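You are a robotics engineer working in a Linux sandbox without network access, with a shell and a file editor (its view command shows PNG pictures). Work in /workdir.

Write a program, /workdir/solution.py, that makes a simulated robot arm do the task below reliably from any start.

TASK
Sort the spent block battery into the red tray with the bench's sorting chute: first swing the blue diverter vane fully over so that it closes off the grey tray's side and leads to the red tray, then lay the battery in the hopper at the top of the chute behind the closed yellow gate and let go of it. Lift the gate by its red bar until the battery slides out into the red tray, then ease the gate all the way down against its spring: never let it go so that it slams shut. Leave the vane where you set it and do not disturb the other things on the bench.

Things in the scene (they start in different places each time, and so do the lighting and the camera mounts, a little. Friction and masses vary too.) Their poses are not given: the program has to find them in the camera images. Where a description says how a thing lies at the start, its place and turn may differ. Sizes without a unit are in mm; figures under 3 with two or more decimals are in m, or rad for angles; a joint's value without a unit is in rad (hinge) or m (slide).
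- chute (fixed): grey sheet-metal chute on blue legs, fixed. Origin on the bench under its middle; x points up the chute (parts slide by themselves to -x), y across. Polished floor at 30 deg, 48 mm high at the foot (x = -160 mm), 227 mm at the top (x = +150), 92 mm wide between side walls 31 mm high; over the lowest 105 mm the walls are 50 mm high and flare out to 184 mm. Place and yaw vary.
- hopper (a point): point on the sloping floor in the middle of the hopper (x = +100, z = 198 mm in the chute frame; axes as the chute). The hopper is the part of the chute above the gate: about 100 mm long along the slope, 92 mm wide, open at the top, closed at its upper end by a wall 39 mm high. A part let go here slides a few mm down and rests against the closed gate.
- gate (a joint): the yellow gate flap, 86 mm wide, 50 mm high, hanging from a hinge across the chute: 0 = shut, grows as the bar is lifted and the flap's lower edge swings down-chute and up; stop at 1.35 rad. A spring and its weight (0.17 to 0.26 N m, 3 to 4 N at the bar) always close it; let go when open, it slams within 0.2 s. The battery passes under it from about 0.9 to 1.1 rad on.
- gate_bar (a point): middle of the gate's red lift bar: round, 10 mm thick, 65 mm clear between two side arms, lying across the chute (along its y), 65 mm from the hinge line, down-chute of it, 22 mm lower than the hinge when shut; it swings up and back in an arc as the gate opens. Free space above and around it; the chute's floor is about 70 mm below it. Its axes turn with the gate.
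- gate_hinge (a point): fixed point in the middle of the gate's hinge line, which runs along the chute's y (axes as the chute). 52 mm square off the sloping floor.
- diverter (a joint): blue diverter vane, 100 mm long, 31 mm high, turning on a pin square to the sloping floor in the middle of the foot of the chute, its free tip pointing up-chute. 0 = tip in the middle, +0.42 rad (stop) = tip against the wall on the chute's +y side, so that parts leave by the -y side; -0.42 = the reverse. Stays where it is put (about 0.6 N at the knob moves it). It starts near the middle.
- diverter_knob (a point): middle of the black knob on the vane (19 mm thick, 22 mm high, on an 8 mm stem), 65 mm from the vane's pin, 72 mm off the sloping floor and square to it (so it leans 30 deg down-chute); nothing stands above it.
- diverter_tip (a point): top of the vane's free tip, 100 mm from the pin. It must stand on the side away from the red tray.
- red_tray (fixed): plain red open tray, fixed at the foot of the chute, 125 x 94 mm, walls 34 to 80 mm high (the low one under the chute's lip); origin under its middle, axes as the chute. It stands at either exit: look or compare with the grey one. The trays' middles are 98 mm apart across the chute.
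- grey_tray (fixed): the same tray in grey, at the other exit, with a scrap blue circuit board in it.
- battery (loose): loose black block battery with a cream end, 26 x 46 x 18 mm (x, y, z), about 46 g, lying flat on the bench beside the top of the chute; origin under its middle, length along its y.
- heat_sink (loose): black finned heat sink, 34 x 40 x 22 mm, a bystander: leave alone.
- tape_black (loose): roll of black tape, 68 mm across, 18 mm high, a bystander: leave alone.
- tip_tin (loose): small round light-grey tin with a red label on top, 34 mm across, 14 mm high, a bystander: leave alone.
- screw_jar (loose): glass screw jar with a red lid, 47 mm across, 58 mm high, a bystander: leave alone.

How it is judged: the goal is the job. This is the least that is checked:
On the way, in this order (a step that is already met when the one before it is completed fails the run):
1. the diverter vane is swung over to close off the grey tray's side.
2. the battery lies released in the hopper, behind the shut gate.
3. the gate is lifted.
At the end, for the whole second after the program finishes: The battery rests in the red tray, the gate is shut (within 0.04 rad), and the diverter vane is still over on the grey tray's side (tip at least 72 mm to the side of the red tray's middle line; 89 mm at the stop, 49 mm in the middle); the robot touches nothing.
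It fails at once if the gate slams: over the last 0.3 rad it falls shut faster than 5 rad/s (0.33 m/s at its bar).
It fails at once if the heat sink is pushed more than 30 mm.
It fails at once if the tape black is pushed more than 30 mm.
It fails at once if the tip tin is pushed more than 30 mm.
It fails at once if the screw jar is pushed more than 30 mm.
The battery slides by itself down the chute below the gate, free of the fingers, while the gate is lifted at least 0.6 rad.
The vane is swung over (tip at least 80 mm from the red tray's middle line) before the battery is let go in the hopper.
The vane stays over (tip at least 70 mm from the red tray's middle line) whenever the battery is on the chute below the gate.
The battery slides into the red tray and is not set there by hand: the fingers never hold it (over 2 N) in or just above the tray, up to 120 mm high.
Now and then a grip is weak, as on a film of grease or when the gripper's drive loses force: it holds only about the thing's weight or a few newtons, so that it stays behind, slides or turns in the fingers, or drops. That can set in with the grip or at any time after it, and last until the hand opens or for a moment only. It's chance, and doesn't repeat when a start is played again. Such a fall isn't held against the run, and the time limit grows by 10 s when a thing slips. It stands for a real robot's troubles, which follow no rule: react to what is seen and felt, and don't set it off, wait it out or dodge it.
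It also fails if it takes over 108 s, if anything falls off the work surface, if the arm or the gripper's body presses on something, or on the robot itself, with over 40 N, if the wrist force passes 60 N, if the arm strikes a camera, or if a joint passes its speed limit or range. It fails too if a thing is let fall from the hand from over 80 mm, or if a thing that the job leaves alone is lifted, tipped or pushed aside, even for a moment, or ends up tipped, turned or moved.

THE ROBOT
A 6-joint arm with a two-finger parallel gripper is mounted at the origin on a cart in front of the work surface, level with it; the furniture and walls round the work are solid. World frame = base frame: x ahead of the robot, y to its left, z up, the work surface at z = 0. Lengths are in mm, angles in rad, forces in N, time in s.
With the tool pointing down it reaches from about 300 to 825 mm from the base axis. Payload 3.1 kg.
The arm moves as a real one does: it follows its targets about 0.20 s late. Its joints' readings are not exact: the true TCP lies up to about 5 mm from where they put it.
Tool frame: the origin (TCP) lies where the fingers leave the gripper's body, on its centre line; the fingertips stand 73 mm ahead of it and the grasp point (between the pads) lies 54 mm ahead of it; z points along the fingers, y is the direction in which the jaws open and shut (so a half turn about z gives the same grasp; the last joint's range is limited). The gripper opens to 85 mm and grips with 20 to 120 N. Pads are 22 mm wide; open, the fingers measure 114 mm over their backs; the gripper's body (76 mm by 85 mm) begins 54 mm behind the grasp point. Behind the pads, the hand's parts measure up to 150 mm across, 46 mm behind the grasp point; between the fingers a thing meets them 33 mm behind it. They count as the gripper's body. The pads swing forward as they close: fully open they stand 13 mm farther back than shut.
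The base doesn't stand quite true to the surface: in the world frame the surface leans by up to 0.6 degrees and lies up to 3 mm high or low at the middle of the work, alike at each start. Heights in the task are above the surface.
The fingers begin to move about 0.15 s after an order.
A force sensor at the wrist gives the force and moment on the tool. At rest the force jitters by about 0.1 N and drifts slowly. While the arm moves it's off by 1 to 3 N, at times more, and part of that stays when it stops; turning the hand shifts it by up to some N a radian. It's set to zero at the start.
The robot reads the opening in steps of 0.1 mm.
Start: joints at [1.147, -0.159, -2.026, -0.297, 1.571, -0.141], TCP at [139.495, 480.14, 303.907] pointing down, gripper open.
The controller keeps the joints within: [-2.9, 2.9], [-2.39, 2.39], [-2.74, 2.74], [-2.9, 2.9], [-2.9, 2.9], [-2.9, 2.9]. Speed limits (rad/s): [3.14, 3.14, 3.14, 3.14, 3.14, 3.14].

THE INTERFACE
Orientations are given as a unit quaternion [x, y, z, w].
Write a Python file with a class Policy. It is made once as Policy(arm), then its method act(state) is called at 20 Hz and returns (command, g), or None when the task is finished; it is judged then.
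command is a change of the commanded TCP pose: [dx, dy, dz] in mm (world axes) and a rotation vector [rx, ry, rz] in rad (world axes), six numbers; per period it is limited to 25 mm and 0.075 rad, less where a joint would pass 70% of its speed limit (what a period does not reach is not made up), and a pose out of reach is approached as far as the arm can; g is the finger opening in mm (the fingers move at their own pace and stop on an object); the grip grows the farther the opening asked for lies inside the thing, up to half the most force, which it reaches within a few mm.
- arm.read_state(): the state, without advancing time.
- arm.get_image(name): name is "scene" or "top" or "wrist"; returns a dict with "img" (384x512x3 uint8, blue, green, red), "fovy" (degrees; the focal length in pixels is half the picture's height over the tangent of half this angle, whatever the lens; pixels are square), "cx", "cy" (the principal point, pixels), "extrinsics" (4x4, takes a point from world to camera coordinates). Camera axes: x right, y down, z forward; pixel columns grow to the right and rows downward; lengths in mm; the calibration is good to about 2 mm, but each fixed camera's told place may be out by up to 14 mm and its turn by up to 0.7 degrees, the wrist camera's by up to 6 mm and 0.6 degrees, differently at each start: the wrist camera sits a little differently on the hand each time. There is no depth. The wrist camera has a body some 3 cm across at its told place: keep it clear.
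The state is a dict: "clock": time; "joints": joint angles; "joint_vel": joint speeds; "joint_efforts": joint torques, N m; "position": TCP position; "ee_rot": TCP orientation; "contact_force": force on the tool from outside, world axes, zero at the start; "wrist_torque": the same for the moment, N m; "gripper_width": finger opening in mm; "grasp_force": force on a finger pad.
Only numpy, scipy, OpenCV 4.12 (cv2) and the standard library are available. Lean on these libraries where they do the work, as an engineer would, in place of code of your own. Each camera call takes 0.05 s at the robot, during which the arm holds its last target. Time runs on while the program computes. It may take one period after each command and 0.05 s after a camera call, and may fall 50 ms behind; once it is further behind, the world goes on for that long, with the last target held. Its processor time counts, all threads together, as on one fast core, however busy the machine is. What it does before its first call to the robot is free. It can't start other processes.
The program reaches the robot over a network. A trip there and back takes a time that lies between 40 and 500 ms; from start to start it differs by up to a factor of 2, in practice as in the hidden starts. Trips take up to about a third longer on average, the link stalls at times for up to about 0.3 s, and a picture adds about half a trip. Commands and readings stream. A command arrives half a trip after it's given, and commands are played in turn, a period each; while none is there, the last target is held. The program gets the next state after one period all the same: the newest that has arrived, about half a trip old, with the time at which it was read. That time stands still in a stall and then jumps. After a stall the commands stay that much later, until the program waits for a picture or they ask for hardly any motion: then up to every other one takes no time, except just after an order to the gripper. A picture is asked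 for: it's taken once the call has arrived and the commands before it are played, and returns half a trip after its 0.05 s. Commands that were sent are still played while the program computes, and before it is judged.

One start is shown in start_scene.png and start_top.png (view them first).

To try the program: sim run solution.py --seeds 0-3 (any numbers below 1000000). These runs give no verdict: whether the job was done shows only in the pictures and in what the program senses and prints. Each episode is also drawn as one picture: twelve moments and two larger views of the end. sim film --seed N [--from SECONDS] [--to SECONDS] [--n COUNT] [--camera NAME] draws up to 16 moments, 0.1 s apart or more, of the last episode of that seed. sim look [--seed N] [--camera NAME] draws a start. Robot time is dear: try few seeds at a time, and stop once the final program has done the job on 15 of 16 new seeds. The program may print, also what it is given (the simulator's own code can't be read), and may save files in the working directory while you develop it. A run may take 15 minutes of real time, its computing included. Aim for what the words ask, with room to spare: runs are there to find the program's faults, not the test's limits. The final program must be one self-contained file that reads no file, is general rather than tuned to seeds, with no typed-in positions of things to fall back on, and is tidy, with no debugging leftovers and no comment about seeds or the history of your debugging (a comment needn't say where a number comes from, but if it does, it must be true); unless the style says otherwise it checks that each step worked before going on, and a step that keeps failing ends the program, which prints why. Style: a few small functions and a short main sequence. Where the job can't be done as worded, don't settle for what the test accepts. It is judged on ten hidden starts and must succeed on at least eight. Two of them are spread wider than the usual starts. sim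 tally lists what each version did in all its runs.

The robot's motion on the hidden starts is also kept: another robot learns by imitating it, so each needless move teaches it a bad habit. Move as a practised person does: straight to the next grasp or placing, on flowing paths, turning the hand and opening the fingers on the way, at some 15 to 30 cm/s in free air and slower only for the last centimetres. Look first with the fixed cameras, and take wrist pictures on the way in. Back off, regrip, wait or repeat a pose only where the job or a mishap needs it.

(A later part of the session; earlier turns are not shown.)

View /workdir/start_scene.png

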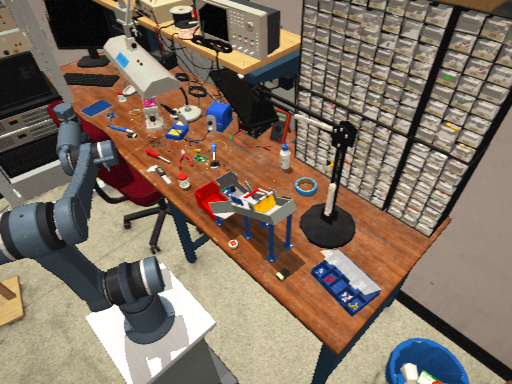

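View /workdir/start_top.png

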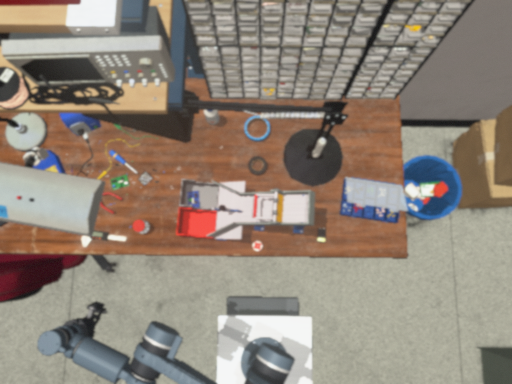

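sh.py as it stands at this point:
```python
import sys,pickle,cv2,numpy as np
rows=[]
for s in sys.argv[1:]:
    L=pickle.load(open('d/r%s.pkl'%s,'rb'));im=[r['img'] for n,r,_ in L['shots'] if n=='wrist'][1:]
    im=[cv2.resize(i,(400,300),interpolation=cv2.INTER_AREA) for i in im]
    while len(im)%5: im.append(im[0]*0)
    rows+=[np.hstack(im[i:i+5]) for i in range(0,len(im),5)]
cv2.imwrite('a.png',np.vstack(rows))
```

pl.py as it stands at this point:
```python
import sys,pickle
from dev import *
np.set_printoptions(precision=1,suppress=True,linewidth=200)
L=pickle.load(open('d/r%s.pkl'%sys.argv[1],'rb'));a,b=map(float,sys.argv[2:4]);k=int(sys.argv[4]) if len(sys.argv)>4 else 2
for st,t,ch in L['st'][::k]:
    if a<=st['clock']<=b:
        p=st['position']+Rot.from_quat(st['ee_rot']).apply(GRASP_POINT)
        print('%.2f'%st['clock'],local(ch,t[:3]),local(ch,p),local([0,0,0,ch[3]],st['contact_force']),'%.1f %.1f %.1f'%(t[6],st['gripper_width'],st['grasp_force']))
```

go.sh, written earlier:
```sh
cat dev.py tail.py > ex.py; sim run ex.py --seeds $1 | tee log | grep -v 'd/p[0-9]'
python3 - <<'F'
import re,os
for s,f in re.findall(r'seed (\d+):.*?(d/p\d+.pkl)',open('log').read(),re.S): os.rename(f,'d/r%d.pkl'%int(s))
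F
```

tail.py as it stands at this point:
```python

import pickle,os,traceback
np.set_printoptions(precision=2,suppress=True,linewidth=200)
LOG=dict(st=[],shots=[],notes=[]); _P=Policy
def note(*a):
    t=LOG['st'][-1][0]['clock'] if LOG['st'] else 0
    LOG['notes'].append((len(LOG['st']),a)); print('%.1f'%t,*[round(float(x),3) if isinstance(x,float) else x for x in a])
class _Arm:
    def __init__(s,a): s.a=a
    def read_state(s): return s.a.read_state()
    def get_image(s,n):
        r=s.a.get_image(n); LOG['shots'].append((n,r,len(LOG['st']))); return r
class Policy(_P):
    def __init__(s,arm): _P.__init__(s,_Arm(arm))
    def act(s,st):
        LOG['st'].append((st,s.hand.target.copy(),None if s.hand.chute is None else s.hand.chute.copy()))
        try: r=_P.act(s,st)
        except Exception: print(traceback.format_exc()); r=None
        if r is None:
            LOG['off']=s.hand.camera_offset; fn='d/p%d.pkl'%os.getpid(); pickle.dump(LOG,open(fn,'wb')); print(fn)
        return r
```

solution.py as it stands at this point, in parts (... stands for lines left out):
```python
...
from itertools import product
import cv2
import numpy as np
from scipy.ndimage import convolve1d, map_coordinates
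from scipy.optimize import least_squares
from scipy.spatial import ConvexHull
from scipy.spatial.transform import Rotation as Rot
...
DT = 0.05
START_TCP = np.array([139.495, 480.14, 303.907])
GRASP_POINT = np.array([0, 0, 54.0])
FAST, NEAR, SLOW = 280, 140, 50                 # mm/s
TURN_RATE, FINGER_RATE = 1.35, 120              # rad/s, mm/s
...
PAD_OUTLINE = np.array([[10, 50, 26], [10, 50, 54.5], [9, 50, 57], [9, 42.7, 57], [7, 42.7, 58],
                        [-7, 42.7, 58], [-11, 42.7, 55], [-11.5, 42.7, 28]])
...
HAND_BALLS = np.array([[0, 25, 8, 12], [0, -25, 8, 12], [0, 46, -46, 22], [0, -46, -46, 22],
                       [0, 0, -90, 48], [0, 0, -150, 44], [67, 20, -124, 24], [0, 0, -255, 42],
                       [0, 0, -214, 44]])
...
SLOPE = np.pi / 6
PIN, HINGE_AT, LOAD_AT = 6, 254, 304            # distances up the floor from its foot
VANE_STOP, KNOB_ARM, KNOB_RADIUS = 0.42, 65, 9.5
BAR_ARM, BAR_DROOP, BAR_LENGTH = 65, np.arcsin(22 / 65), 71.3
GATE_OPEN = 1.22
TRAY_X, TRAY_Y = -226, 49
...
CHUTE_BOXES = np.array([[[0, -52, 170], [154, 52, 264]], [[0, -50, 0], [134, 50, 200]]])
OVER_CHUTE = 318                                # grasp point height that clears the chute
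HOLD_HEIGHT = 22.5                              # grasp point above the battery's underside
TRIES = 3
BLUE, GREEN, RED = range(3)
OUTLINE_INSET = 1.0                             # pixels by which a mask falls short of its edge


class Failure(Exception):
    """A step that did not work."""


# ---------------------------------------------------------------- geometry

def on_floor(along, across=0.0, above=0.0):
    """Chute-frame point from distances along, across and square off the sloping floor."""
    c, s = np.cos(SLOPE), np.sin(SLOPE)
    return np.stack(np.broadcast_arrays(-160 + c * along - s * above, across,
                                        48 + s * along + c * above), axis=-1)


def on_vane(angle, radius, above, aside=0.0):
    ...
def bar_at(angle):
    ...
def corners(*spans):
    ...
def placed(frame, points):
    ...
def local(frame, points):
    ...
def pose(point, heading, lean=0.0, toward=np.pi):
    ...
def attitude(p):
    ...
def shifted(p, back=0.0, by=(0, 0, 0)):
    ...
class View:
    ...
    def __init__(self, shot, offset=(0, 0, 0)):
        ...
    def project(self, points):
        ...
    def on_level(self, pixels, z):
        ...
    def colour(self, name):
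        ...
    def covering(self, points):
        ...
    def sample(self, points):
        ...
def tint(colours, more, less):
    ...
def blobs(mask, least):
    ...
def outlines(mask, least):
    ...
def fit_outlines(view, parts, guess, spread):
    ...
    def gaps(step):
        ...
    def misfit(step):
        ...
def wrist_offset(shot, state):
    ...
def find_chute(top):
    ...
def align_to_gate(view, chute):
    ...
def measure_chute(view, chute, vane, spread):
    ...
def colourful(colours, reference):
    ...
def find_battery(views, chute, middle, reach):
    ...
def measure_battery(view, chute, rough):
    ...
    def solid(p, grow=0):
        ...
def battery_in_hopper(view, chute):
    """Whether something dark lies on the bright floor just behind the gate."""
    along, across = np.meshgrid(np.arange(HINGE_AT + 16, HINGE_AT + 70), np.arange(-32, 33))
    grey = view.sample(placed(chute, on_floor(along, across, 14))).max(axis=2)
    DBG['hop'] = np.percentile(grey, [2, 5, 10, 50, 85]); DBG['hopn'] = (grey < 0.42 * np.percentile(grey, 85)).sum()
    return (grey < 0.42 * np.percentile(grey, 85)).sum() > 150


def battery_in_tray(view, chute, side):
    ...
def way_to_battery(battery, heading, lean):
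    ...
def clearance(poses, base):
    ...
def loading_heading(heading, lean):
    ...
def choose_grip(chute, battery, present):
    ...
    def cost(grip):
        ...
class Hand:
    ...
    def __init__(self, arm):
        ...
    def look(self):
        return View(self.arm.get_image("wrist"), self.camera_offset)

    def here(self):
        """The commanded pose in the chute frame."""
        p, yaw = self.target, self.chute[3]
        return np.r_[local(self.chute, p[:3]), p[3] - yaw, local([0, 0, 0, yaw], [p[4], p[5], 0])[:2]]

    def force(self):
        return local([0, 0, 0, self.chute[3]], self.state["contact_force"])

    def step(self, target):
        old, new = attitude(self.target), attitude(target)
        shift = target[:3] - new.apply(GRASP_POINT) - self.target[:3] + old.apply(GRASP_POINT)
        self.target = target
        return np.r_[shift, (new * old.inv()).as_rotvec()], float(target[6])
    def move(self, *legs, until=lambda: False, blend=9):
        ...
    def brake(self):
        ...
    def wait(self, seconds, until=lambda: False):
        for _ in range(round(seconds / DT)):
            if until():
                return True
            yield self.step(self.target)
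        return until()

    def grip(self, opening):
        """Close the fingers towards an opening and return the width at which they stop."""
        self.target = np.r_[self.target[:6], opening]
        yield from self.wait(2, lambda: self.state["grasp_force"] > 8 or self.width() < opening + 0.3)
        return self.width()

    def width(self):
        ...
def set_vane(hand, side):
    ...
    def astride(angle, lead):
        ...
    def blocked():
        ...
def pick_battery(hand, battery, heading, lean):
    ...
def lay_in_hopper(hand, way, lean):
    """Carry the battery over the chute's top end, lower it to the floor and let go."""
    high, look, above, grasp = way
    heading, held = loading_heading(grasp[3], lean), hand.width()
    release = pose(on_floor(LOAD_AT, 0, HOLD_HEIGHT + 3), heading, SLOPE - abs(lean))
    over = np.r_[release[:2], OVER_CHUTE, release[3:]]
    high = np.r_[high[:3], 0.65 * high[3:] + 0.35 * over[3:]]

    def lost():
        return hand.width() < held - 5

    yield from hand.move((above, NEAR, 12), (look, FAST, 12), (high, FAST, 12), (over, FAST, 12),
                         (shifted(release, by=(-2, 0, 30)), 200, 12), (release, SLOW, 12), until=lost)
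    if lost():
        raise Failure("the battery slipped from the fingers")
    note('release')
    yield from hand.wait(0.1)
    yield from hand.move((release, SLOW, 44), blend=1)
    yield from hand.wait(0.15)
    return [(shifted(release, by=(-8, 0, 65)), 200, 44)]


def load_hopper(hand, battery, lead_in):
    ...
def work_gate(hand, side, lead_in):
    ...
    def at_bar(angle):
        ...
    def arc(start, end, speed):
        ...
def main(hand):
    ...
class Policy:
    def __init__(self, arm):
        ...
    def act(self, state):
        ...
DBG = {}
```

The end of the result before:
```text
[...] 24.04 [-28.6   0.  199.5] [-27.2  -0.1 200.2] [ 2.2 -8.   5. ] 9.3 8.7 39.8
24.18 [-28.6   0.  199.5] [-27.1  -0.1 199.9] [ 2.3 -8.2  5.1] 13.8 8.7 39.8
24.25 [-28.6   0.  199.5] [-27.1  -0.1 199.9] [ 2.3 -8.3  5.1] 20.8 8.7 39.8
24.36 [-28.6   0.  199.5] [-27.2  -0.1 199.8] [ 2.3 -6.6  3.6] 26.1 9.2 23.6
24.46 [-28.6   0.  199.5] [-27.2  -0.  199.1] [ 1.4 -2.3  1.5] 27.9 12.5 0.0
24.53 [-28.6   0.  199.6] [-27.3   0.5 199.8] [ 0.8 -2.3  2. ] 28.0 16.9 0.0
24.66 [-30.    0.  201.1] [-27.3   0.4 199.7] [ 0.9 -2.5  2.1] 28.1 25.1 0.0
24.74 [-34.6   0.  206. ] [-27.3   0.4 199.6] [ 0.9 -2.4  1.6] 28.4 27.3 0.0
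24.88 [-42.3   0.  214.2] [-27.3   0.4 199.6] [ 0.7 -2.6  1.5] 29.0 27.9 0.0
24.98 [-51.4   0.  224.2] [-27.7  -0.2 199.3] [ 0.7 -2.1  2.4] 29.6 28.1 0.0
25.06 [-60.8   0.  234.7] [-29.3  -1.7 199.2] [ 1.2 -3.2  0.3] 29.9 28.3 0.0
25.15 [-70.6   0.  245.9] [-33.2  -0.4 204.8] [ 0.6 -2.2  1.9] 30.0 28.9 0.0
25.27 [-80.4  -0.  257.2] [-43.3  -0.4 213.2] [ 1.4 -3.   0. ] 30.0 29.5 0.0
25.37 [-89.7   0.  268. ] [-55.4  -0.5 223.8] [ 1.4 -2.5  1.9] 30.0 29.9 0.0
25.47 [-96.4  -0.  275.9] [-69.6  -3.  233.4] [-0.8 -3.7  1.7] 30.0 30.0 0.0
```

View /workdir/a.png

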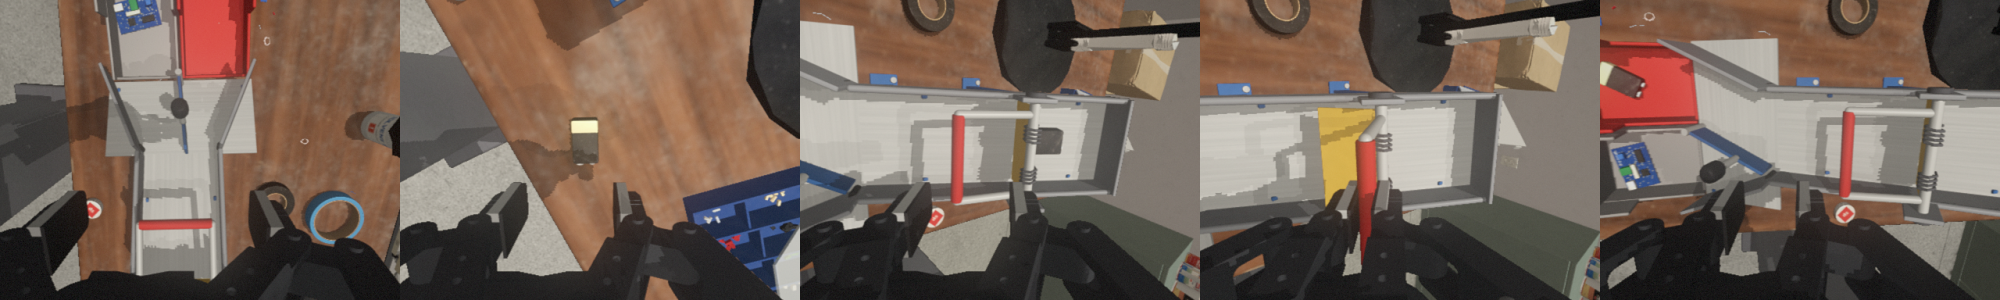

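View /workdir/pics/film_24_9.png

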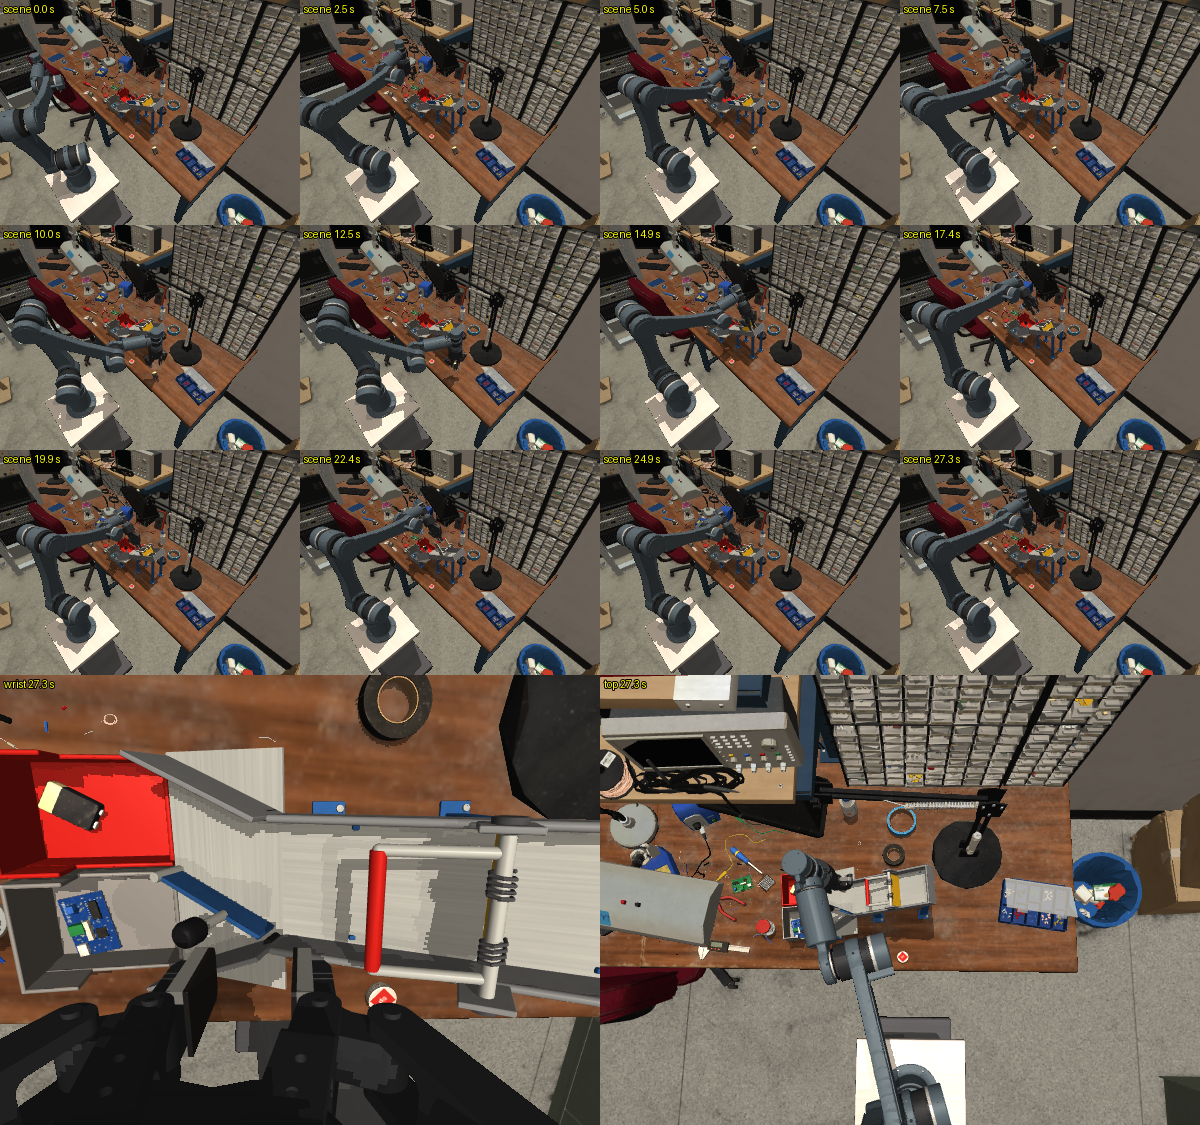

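```bash
cd /workdir; python3 - <<'E'
s=open('dev.py').read()
def rep(a,b):
    global s
    assert s.count(a)==1,a
    s=s.replace(a,b)
rep('''    """A step that did not work."""
''','''    """A step that did not work."""


class BatteryLost(Failure):
    """The battery is not where it should be and has to be looked for."""
''')
rep("    return (grey < 0.42 * np.percentile(grey, 85)).sum() > 150","    return np.percentile(grey, 8) < 0.6 * np.percentile(grey, 85)")
rep("; DBG['hopn'] = (grey < 0.42 * np.percentile(grey, 85)).sum()","")
i=s.index('    def grip(self');j=s.index('class Policy')
s=s[:i]+'''    def order_fingers(self, opening):
        self.target = np.r_[self.target[:6], opening]

    def grip(self, opening, size, firm):
        """Close on a thing no thicker than `size`; True once the pads press with `firm` N."""
        self.order_fingers(opening)
        yield from self.wait(1.6, lambda: self.width() < size + 1 or self.squeeze() > firm)
        return (yield from self.wait(0.4, lambda: self.squeeze() > firm))

    def width(self):
        return self.state["gripper_width"]

    def squeeze(self):
        return self.state["grasp_force"]


# ---------------------------------------------------------------- the job
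# A step returns the legs that take the hand away again, so that the next can run on from them.

def set_vane(hand, side):
    """Straddle the knob and sweep it away from the red tray's side until the stop is felt."""
    opening, stop = 34, -side * VANE_STOP
    play = opening / 2 - KNOB_RADIUS

    def astride(angle, lead):
        return pose(on_vane(angle, KNOB_ARM, 72) + [0, -side * lead, 10], np.pi)

    def blocked():
        return hand.squeeze() > 1.3 and np.linalg.norm(hand.tip() - hand.here()[:3]) < 5

    yield from hand.move((pose([-95, 0, 310], np.pi), FAST, 85))
    hand.chute, vane = measure_chute(hand.look(), hand.chute, 0, [10, 10, 2.5, 0.05])
    note('chute', hand.chute, vane, DBG['fit'])
    start = astride(vane, 0)
    legs = [(shifted(start, back=35), FAST, opening), (start, 80, opening),
            (astride(stop, play - 3), SLOW, opening)]
    for beyond in (1.2, 2.7, 4.2, 5.7):
        yield from hand.move(*legs, (astride(stop, play + beyond), 20, opening), blend=7 if legs else 1)
        if (yield from hand.wait(0.8, blocked)):
            note('felt', beyond, hand.tip()[1] * -side - play - 26.5)
            clear = astride(stop, 1)
            return [(shifted(clear, back=3), SLOW, opening), (shifted(clear, back=70), FAST, opening)]
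        legs = []
    raise Failure("the vane's stop is not felt where it should be")


def sight_battery(hand, rough):
    """The battery's exact frame, from a wrist picture taken above it."""
    view = hand.look()
    rough = find_battery([view], hand.chute, rough, 66)
    if rough is None:
        raise BatteryLost("the battery is not under the hand")
    battery = measure_battery(view, hand.chute, rough)
    note('battery', battery, DBG['score'], DBG['fit'])
    return battery


def carry_to_hopper(hand, way, lean):
    """Lift the battery over the chute's top end and lower it to the floor; False if it slips out."""
    high, look, above, grasp = way
    release = pose(on_floor(LOAD_AT, 0, HOLD_HEIGHT + 3), loading_heading(grasp[3], lean),
                   SLOPE - abs(lean))
    over = np.r_[release[:2], OVER_CHUTE, release[3:]]
    turning = np.r_[high[:3], 0.65 * high[3:] + 0.35 * over[3:]]
    size = 26 if hand.width() > 21 else 18      # lying flat or on its side

    def slipped():
        return hand.width() < size - 5

    # The grip eases near the floor, so that a battery that has shifted can settle against it.
    yield from hand.move((above, NEAR, 12), (look, FAST, 12), (turning, FAST, 12), (over, FAST, 12),
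                         (shifted(release, by=(-1, 0, 25)), 200, 12), (release, SLOW, 12), until=slipped)
    return not slipped()


def load_hopper(hand, battery, legs):
    """Pick the battery off the bench and let go of it in the hopper."""
    heading, lean = choose_grip(hand.chute, battery, hand.here()[3])
    high, look, *_ = way_to_battery(battery, heading, lean)
    note('rough', battery, heading, lean)
    if hand.here()[0] < 0:
        legs = legs + [(np.r_[40, high[1] / 3, OVER_CHUTE - 15, (high + hand.here())[3:] / 2], FAST, 48)]
    legs = legs + [(high, FAST, 48)]
    for _ in range(TRIES):
        yield from hand.move(*legs, (look, FAST, 48))
        battery = sight_battery(hand, battery)
        turn = (battery[3] - heading + np.pi / 2) % np.pi - np.pi / 2
        if abs(turn) > 0.5:
            raise BatteryLost("the battery has turned")
        way = way_to_battery(battery, heading + turn, lean)
        yield from hand.move((way[2], 200, 48), (way[3], 70, 48))
        gripped = (yield from hand.grip(12, 26, 20)) and 14 < hand.width() < 30
        note('grip', gripped, hand.width(), hand.squeeze())
        if gripped and (yield from carry_to_hopper(hand, way, lean)):
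            note('release')
            hand.order_fingers(44)
            yield from hand.wait(0.25)
            return [(shifted(hand.here(), by=(-8, 0, 62)), 200, 44)]
        if hand.here()[2] > 220:
            raise BatteryLost("the battery fell from the fingers")
        print("The grip on the battery did not hold; taking it again.")
        hand.order_fingers(48)
        yield from hand.wait(0.25)
        legs = [(way[2], NEAR, 48)] if hand.here()[2] < way[2][2] else []
    raise Failure("the battery cannot be held")


def search_battery(hand):
    """Look from above the chute's top end; the battery's rough frame, or None if in the hopper."""
    here = hand.here()
    clear = np.r_[max(here[0], 240) if here[0] > 160 else here[0], here[1], OVER_CHUTE, here[3:]]
    heading = np.clip(here[3], 1.0, 2.1)
    yield from hand.move((clear, FAST, 60), (pose([190, -40, OVER_CHUTE], heading), FAST, 60))
    views = [hand.look()]
    if battery_in_hopper(views[0], hand.chute):
        return None
    views += [align_to_gate(View(hand.arm.get_image(name)), hand.chute) for name in ("top", "scene")]
    battery = find_battery(views, hand.chute, (220, -40), 230)
    note('search', battery, DBG['score'], DBG['hop'])
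    if battery is None:
        raise Failure("the battery is lost and cannot be found")
    return battery


def at_bar(angle):
    """Hand pose on the bar, one finger beneath it; draws back as the bar rolls on that finger."""
    return shifted(pose(bar_at(angle), np.pi / 2, 0.75), back=5 * angle)


def face_gate(hand, side, legs):
    """From just off the bar, measure it and check the vane and the loaded hopper."""
    yield from hand.move(*legs, (shifted(at_bar(0), back=82, by=(8, 0, 8)), FAST, 44))
    view = hand.look()
    hand.chute, vane = measure_chute(view, hand.chute, -side * VANE_STOP, [3, 3, 0.3, 0.005])
    note('chute', hand.chute, vane, DBG['fit'], battery_in_hopper(view, hand.chute), DBG['hop'])
    if -side * vane < VANE_STOP - 0.1:
        raise Failure("the vane is not over")
    if not battery_in_hopper(view, hand.chute):
        raise BatteryLost("the battery is not in the hopper")


def work_gate(hand):
    """Hold the bar lightly, lift it until the battery has gone, and ease it shut."""
    hold = 9.5

    def arc(start, end, speed):
        return [(at_bar(a), speed, hold) for a in np.linspace(start, end, 6)[1:]]

    yield from hand.move((shifted(at_bar(0), back=25), NEAR, 30), (at_bar(0), 70, 26))
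    gripped = yield from hand.grip(hold, 10, 3)
    note('bar', gripped, hand.width(), hand.squeeze())
    if gripped:
        yield from hand.move(*arc(0, GATE_OPEN, 80))
        for _ in range(TRIES):
            yield from hand.wait(0.5)
            view = hand.look()
            note('top', battery_in_hopper(view, hand.chute), DBG['hop'])
            if not battery_in_hopper(view, hand.chute):
                break
        yield from hand.move(*arc(GATE_OPEN, 0.15, 80), (at_bar(0), 30, hold))
        yield from hand.wait(0.1)
    note('down')
    yield from hand.move((at_bar(0), SLOW, 12), (at_bar(0), SLOW, 16), (at_bar(0), SLOW, 28),
                         (shifted(at_bar(0), back=35), NEAR, 34),
                         (pose([-100, 0, 280], np.pi / 2, 0.15), 200, 44))


def main(hand):
    top = View(hand.arm.get_image("top"))
    hand.chute, side = find_chute(top)
    views = [align_to_gate(view, hand.chute) for view in (top, View(hand.arm.get_image("scene")))]
    battery = find_battery(views, hand.chute, (280, -60), 170)
    note('coarse', hand.chute, side, hand.camera_offset, DBG['score'])

    legs = yield from set_vane(hand, side)
    for attempt in range(TRIES + 1):
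        try:
            if battery is not None:
                legs = yield from load_hopper(hand, battery, legs)
            yield from face_gate(hand, side, legs)
            break
        except BatteryLost as why:
            if attempt == TRIES:
                raise
            print(f"Looking for the battery: {why}.")
            battery, legs = (yield from search_battery(hand)), []

    for _ in range(TRIES):
        yield from work_gate(hand)
        view = hand.look()
        note('end', battery_in_tray(view, hand.chute, side), DBG['tray'], measure_chute(view, hand.chute, -side * VANE_STOP, [3, 3, 0.3, 0.005]))
        if battery_in_tray(view, hand.chute, side):
            return
        yield from face_gate(hand, side, [])
    raise Failure("the battery does not leave the hopper")


'''+s[j:]
rep('''    def force(self):
        return local([0, 0, 0, self.chute[3]], self.state["contact_force"])
''','''    def tip(self):
        """The grasp point as last read, in the chute frame."""
        reach = Rot.from_quat(self.state["ee_rot"]).apply(GRASP_POINT)
        return local(self.chute, self.state["position"] + reach)
''')
# ease the grip on the way down
rep('''(over, FAST, 12),
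                         (shifted(release, by=(-1, 0, 25)), 200, 12), (release, SLOW, 12), until=slipped)''','''(over, FAST, 12),
                         (shifted(release, by=(-1, 0, 25)), 200, size - 0.6), (release, SLOW, size - 0.6),
                         until=slipped)''')
open('dev.py','w').write(s)
E
bash go.sh 2,5,11; python3 sh.py 2 5 11
```

View /workdir/a.png

```text
seed 2: stopped at 10.26 s: the arm or the gripper's body pressed on something with over 40 N (gripper body on chute_c17) (10.26 s)
  peaks (forces smoothed over 0.04 s; joint_speed as a share of its limit): {'wrist_N': 40.69, 'joint_speed': 0.52}
  printed:
    0.3 coarse [553.8   71.19  -0.    -1.71] -1.0 [-0.92 -3.17 -2.5 ] 0.255
    3.2 chute [539.35  68.74   2.31  -1.7 ] 0.038 0.53
    5.9 felt 1.2 -1.72
    5.9 rough [200.   -56.     0.     1.31] 1.309 0.2
    9.0 battery [ 126.01 -119.44    0.      1.42] 0.406 2.48
seed 5: ran (11.52 s)
  peaks (forces smoothed over 0.04 s; joint_speed as a share of its limit): {'wrist_N': 5.9, 'joint_speed': 0.38}
  printed:
    0.4 coarse [515.79  24.98  -0.    -1.65] 1.0 [-1.58  5.58 -1.83] 0.772
    3.4 chute [513.71  26.02   1.33  -1.64] 0.116 0.42
    6.6 felt 1.2 0.974
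    6.6 rough [194.   -23.     0.     1.83] 1.833 -0.4
    Stopped: what the wrist camera sees does not match the model
seed 11: ran (27.37 s)
  peaks (forces smoothed over 0.04 s; joint_speed as a share of its limit): {'wrist_N': 21.67, 'joint_speed': 0.56}
  printed:
    0.2 coarse [528.51  99.4   -0.    -1.66] 1.0 [-2.17 -2.83 -3.75] 0.746
    3.1 chute [543.1   98.43   0.99  -1.66] -0.083 0.43
    6.7 felt 2.7 2.378
    6.7 rough [317.    -5.     0.     1.57] 1.571 0
    10.0 battery [312.95  -4.3    0.     1.31] 0.538 0.51
    12.2 grip True 24.31 61.876
    15.6 release
    17.8 chute [540.49 100.99   0.9   -1.66] -0.418 0.6 True [ 68.  72.  74. 208. 211.]
    20.0 bar True 9.75 6.897
    22.1 top False [197. 200. 201. 204. 205.]
    24.3 down
    25.6 end True [1358] (array([540.32, 100.51,   0.92,  -1.66]), np.float64(-0.4225518630345312))
seed 2 drawn, picture: /workdir/pics/film_27_2.png
seed 5 drawn, picture: /workdir/pics/film_27_5.png
seed 11 drawn, picture: /workdir/pics/film_27_11.png
3 run
Traceback (most recent call last):
  File "/workdir/sh.py", line 4, in <module>
    L=pickle.load(open('d/r%s.pkl'%s,'rb'));im=[r['img'] for n,r,_ in L['shots'] if n=='wrist'][1:]
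                  ~~~~^^^^^^^^^^^^^^^^^^^^
FileNotFoundError: [Errno 2] No such file or directory: 'd/r5.pkl'
```

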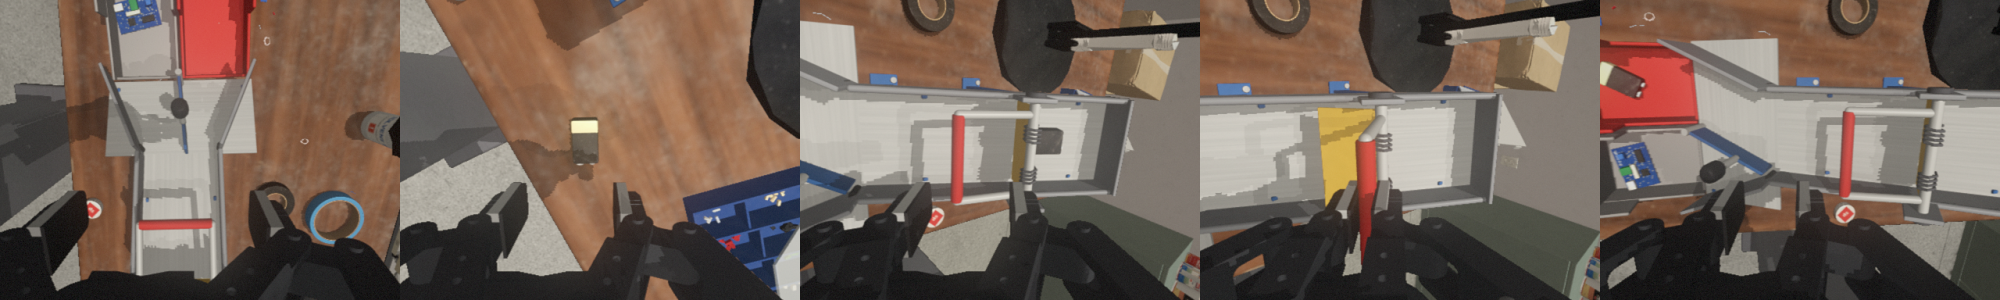

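```bash
cd /workdir; mv d/r2.pkl d/r5.pkl; python3 - <<'E'
s=open('tail.py').read()
s=s.replace("LOG['shots'].append((n,r,len(LOG['st']))); return r","LOG['shots'].append((n,r,len(LOG['st'])))\n        if len(LOG['shots'])>4: pickle.dump(LOG,open(FN,'wb'))\n        return r")
s=s.replace("class _Arm","FN='d/p%d.pkl'%os.getpid(); print(FN)\nclass _Arm").replace("fn='d/p%d.pkl'%os.getpid(); pickle.dump(LOG,open(fn,'wb')); print(fn)","pickle.dump(LOG,open(FN,'wb'))")
s=s.replace("def __init__(s,arm): _P.__init__(s,_Arm(arm))","def __init__(s,arm): _P.__init__(s,_Arm(arm)); LOG['off']=s.hand.camera_offset")
open('tail.py','w').write(s)
E
python3 sh.py 5 11; python3 pl.py 11 5.3 7.3; python3 pl.py 11 14.7 16.5;python3 pl.py 11 19.7 25 3;  sim film --seed 2 --from 8.4 --to 9.4 --n 4 --camera wrist
```

View /workdir/a.png

```text
5.33 [-139.4  -35.   153. ] [-136.3  -20.2  151.6] [ 0.9  1.2 -0.8] 34.0 34.1 0.4
5.42 [-139.4  -35.2  153. ] [-137.4  -23.9  152.1] [ 0.5  1.  -0.4] 34.0 34.1 0.3
5.53 [-139.4  -35.2  153. ] [-138.4  -28.2  152.6] [ 0.3  1.2 -0.4] 34.0 34.1 0.3
5.63 [-139.4  -35.2  153. ] [-139.1  -31.4  152.8] [ 0.1  0.9 -0.7] 34.0 34.1 0.3
5.73 [-139.4  -35.2  153. ] [-139.5  -33.3  153. ] [ 0.2  0.7 -0.6] 34.0 34.1 0.3
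5.84 [-139.4  -35.2  153. ] [-139.6  -34.5  153.1] [-0.   1.  -0.5] 34.0 34.1 0.3
5.93 [-139.4  -35.2  153. ] [-139.6  -34.9  153.1] [-0.2  1.1 -0.3] 34.0 34.1 0.3
6.02 [-139.4  -35.2  153. ] [-139.6  -35.1  153.1] [-0.2  1.1 -0.4] 34.0 34.1 0.3
6.13 [-139.4  -35.2  153. ] [-139.6  -35.2  153.1] [-0.3  1.  -0.1] 34.0 34.1 0.3
6.22 [-139.4  -35.2  153. ] [-139.6  -35.2  153.1] [-0.3  1.1 -0.3] 34.0 34.1 0.3
6.33 [-139.4  -36.7  153. ] [-139.7  -35.3  153.1] [-0.3  1.  -0.1] 34.0 34.1 0.3
6.42 [-139.4  -36.7  153. ] [-139.7  -35.3  153.1] [-0.3  1.  -0.1] 34.0 34.1 0.3
6.51 [-139.4  -36.7  153. ] [-139.7  -35.3  153.1] [-0.4  0.9  0. ] 34.0 34.1 0.3
6.63 [-139.4  -36.7  153. ] [-139.8  -36.   153. ] [-0.6  0.9 -0.1] 34.0 34.1 0.3
6.73 [-139.4  -36.7  153. ] [-139.8  -36.4  153. ] [-1.4  3.6 -1.9] 34.0 34.1 1.6
6.79 [-139.4  -36.5  153.1] [-139.8  -36.4  153. ] [-1.8  4.7 -2.7] 34.0 34.1 2.2
6.92 [-139.4  -35.   153.6] [-139.8  -36.5  153. ] [-2.5  6.2 -3.4] 34.0 34.1 2.8
7.03 [-139.4  -32.1  156. ] [-139.8  -36.5  153. ] [-2.6  6.3 -3.5] 34.0 34.1 3.0
7.12 [-139.4  -29.2  165.2] [-139.8  -36.5  153. ] [-2.6  6.2 -3.5] 34.0 34.1 2.9
7.20 [-139.2  -27.7  184. ] [-139.8  -36.5  153. ] [-2.6  6.3 -3.5] 34.0 34.1 2.9
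14.78 [ 89.7  -0.  258.1] [121.5  -2.6 311.9] [-5.7 -0.2 -1.2] 23.2 24.3 62.0
14.88 [ 89.7   0.  247. ] [100.6  -2.6 305.4] [-5.8 -0.3 -1.1] 24.9 24.3 62.0
14.98 [ 89.8  -0.  240.4] [ 90.3  -1.9 297. ] [-5.9  0.4 -0.3] 25.4 24.3 62.0
15.07 [ 90.   -0.  235.7] [ 86.4  -1.7 285.1] [-6.1 -0.5 -1.7] 25.4 24.3 62.0
15.11 [ 90.2   0.  231.2] [ 85.4  -1.8 278.4] [-5.5  0.1 -1.7] 25.4 24.3 62.0
15.28 [ 90.3  -0.  226.9] [ 83.6  -2.  254.6] [-5.1 -0.4 -2. ] 25.4 25.0 40.8
15.39 [ 90.5   0.  223.7] [ 84.3  -1.6 245.5] [-5.6 -0.4 -2.3] 25.4 25.5 24.4
15.49 [ 90.5   0.  222.3] [ 84.7  -1.1 240.9] [-5.5 -0.3 -1.7] 25.4 25.5 23.3
15.59 [ 90.5   0.  222.1] [ 86.1  -0.6 236.8] [-5.4  0.1 -1.5] 25.4 25.5 23.3
15.68 [ 90.5   0.  222.1] [ 87.6  -0.4 232.6] [-5.5  0.1 -1.4] 44.0 25.5 23.3
15.79 [ 90.5   0.  222.1] [ 89.   -0.3 228. ] [-5.1 -0.  -1.4] 44.0 25.5 23.3
15.88 [ 90.5   0.  222.3] [ 89.7  -0.2 225.1] [-5.  -0.2 -1.4] 44.0 25.5 23.3
15.99 [ 90.1   0.  225. ] [ 90.2  -0.1 223.2] [-5.3  0.  -1.8] 44.0 25.5 23.3
16.10 [ 89.   -0.  233.8] [ 90.5   0.1 222.7] [-5.6 -0.1 -1.3] 44.0 35.1 0.0
16.18 [ 87.1   0.  248.8] [ 90.5   0.1 222.5] [-5.5 -0.1 -1.2] 44.0 43.7 0.0
16.28 [ 84.2   0.  265.3] [ 90.5   0.1 222.4] [-5.3 -0.  -1.3] 44.0 43.9 0.0
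16.39 [ 78.6   0.  277.1] [ 90.6  -0.1 222.3] [-5.9  0.6 -0.8] 44.0 43.9 0.0
16.48 [ 68.8  -0.  281.5] [ 91.   -2.2 222. ] [-4.9 -0.9 -3.2] 44.0 43.9 0.0
19.84 [-27.2  -0.  198. ] [-28.1   0.  198.9] [-4.2 -1.8 -0.9] 9.5 26.0 0.0
20.00 [-27.2  -0.  198. ] [-27.4   0.  198.3] [-4.3 -1.8 -0.8] 9.5 10.5 0.0
20.13 [-27.3   0.  198.4] [-27.5   0.  198.2] [-4.4 -1.7 -0.1] 9.5 9.6 8.0
20.29 [-28.3   0.  202.4] [-27.5   0.  198.2] [-4.7 -1.9  0.3] 9.5 9.6 8.0
20.43 [-30.4  -0.  211.1] [-27.5   0.  198.2] [-4.7 -1.7  0.3] 9.5 9.6 8.0
20.60 [-31.6  -0.  221. ] [-27.5   0.  198.3] [-5.  -0.3 -1.7] 9.5 9.6 7.9
20.73 [-31.5  -0.  231. ] [-27.6  -0.2 199.1] [-12.2  11.8  -7.9] 9.5 9.6 8.3
20.90 [-30.    0.  240.7] [-30.   -0.2 207.1] [-20.6   9.7  -8.6] 9.5 9.6 9.2
21.05 [-27.1   0.  250.1] [-31.9  -0.1 216.8] [-22.3   8.   -6.4] 9.5 9.6 9.2
21.20 [-22.9   0.  259. ] [-32.3  -0.1 227.2] [-22.9   7.   -3.8] 9.5 9.6 9.1
21.36 [-17.   -0.  267.8] [-31.3  -0.1 237.9] [-15.8   8.1  -3. ] 9.5 9.6 8.3
21.48 [-12.7   0.  273.4] [-29.4  -0.2 245.8] [-13.2   8.7  -2.3] 9.5 9.6 8.1
21.64 [-11.9   0.  274.4] [-25.4  -0.5 255.2] [-13.7   6.2  -1.8] 9.5 9.6 8.0
21.81 [-11.9   0.  274.4] [-19.5  -0.7 264.5] [-12.1   3.6  -1. ] 9.5 9.6 7.9
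21.95 [-11.9   0.  274.4] [-15.5  -0.8 269.5] [-11.4   3.4  -0.9] 9.5 9.6 7.8
22.09 [-11.9   0.  274.4] [-13.5  -1.  271.1] [-9.1  1.5 -1.3] 9.5 9.6 7.6
22.54 [-12.1   0.  274.1] [-12.8  -1.1 271.6] [-9.6  1.7 -1.3] 9.5 9.6 7.8
22.69 [-14.8   0.  270.8] [-12.8  -1.1 271.6] [-9.6  1.6 -1.3] 9.5 9.6 7.8
22.86 [-20.4   0.  263.3] [-12.8  -1.1 271.6] [-9.6  1.7 -1.3] 9.5 9.6 7.8
22.99 [-25.5   0.  254. ] [-12.8  -1.1 271.6] [-9.6  1.7 -1.3] 9.5 9.6 7.8
23.15 [-29.1  -0.  244. ] [-15.2  -1.1 269.1] [-9.7 -1.7  0.9] 9.5 9.6 7.9
23.31 [-31.3   0.  233.4] [-20.6  -1.  261.8] [-7.8 -9.5 -1.4] 9.5 9.6 7.8
23.46 [-31.7   0.  222.6] [-25.3  -1.  253. ] [-10.  -10.2  -1. ] 9.5 9.6 8.0
23.62 [-30.8  -0.  212.4] [-29.2  -1.  241.7] [-12.  -10.8  -1. ] 9.5 9.6 8.3
23.77 [-29.4   0.  205.4] [-30.9  -1.1 231.5] [-14.   -9.9  -1.7] 9.5 9.6 8.6
23.92 [-28.1  -0.  201. ] [-31.3  -1.1 221.2] [-14.6  -8.1  -3.3] 9.5 9.6 8.7
24.07 [-27.3   0.  198.5] [-30.5  -1.2 212.8] [-10.3  -5.3  -4.1] 9.5 9.6 8.4
24.21 [-27.2  -0.  198. ] [-29.5  -1.2 207.4] [-5.6 -6.6 -2.7] 9.5 9.6 8.3
24.35 [-27.2  -0.  198. ] [-28.2  -1.1 202.4] [-4.9 -7.7 -2.7] 9.5 9.6 8.3
24.50 [-27.2  -0.  198. ] [-27.5  -1.1 200.3] [-4.9 -7.8 -2.2] 12.0 9.6 8.3
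24.63 [-28.8   0.  199.7] [-27.3  -1.1 199.8] [-4.7 -8.1 -2.5] 21.3 9.6 8.3
24.82 [-37.3  -0.  208.8] [-27.1  -0.5 199.9] [-3.  -3.2 -3.1] 29.9 11.0 1.1
24.97 [-51.5  -0.  224.5] [-26.8   0.  199.7] [-4.4 -2.  -0.7] 33.9 18.2 0.0
picture: /workdir/pics/part_0_2.png
```

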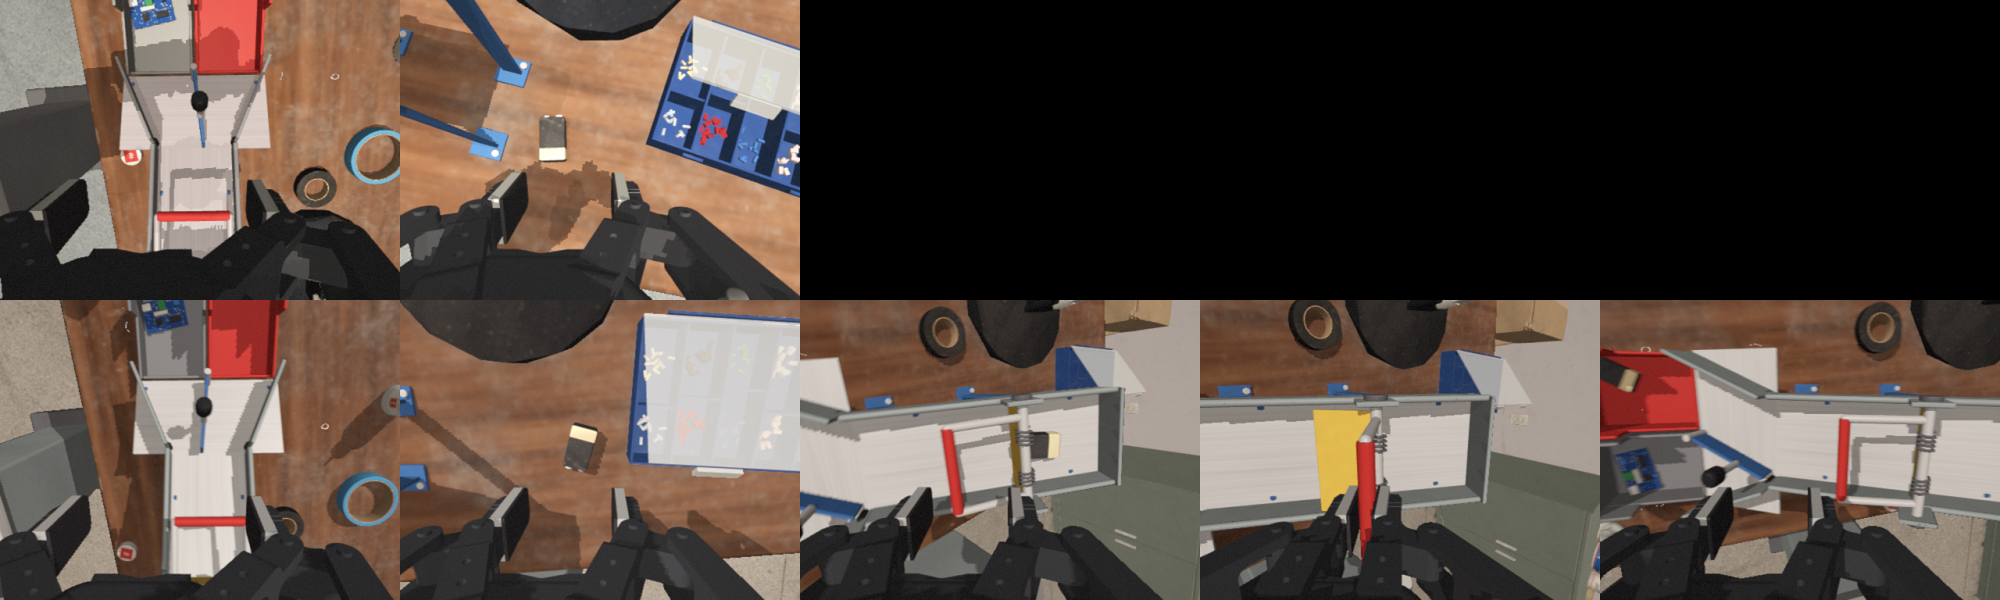

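View /workdir/pics/part_0_2.png

```bash
cd /workdir; cat > t8.py <<'E'
from dev import *
import pickle
np.set_printoptions(precision=2,suppress=True,linewidth=200)
o=[]
for s in (5,9,11):
    L=pickle.load(open('d/r%d.pkl'%s,'rb'));n,r,k=L['shots'][4];ch=L['st'][k-1][2];v=View(r,L['off'])
    rough=[a[1] for _,a in L['notes'] if a[0]=='rough'][0]
    b=find_battery([v],ch,rough,66);print(rough,b,DBG['score'])
    try: print(measure_battery(v,ch,b))
    except Failure: pass
    print(DBG['fit']);m=v.img.copy()
    for c,p in DBG['draw']:
        cv2.polylines(m,[cv2.convexHull(p.astype(np.int32))],True,(0,255,0));m[c[:,1].astype(int),c[:,0].astype(int)]=(255,0,255)
    o.append(np.vstack([m,cv2.cvtColor(np.clip(tint(v.img,2,1)*800+50,0,255).astype('u1'),cv2.COLOR_GRAY2BGR)]))
cv2.imwrite('b.png',np.hstack(o))
E
python3 t8.py
```

View /workdir/b.png

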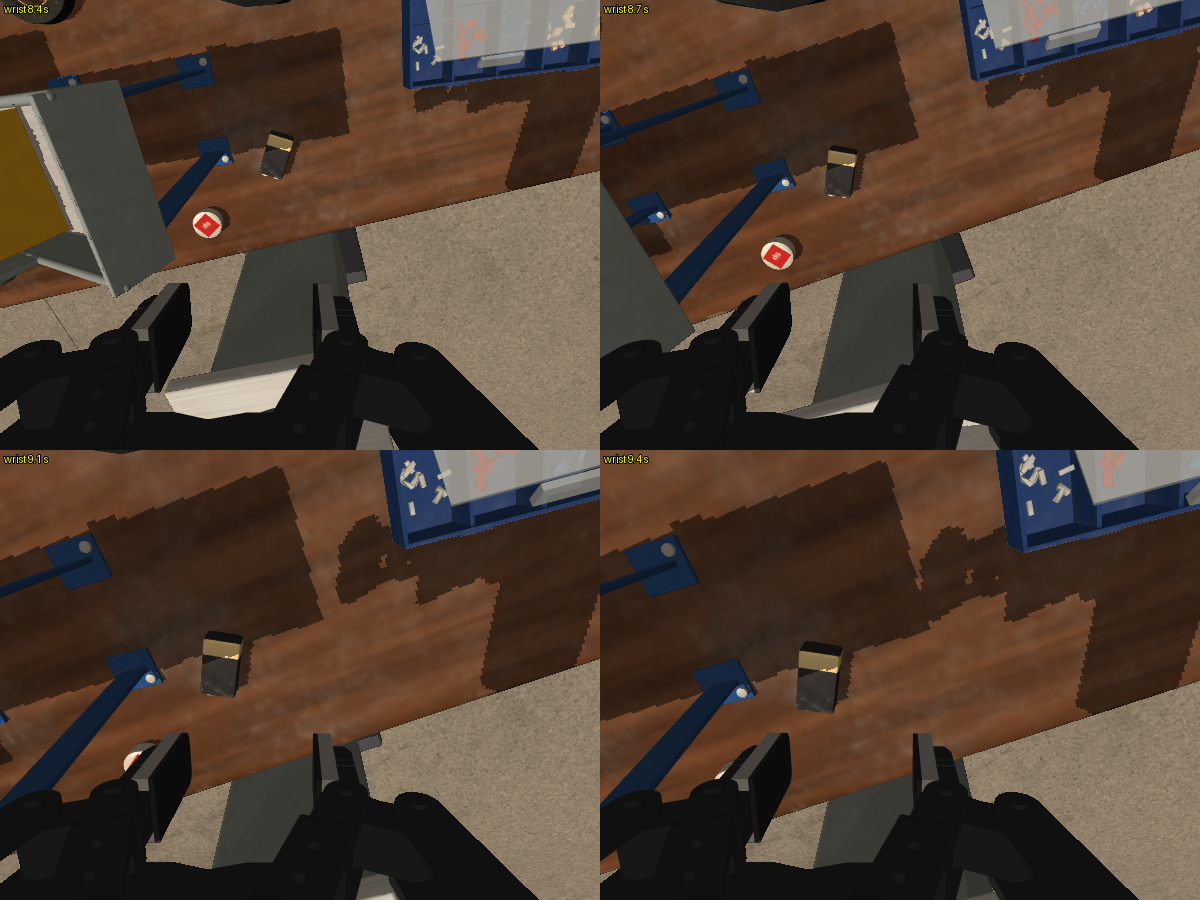

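```text
[194.   -23.     0.     1.83] [167.   -86.     0.     0.79] 0.5159578919410706
4.75
[ 239.   -146.      0.      2.62] [ 236.   -140.      0.      2.62] 0.3741115629673004
[ 237.56 -140.94    0.      2.63]
0.71
[317.    -5.     0.     1.57] [311.    -5.     0.     1.31] 0.5381202101707458
[312.95  -4.3    0.     1.31]
0.51
```

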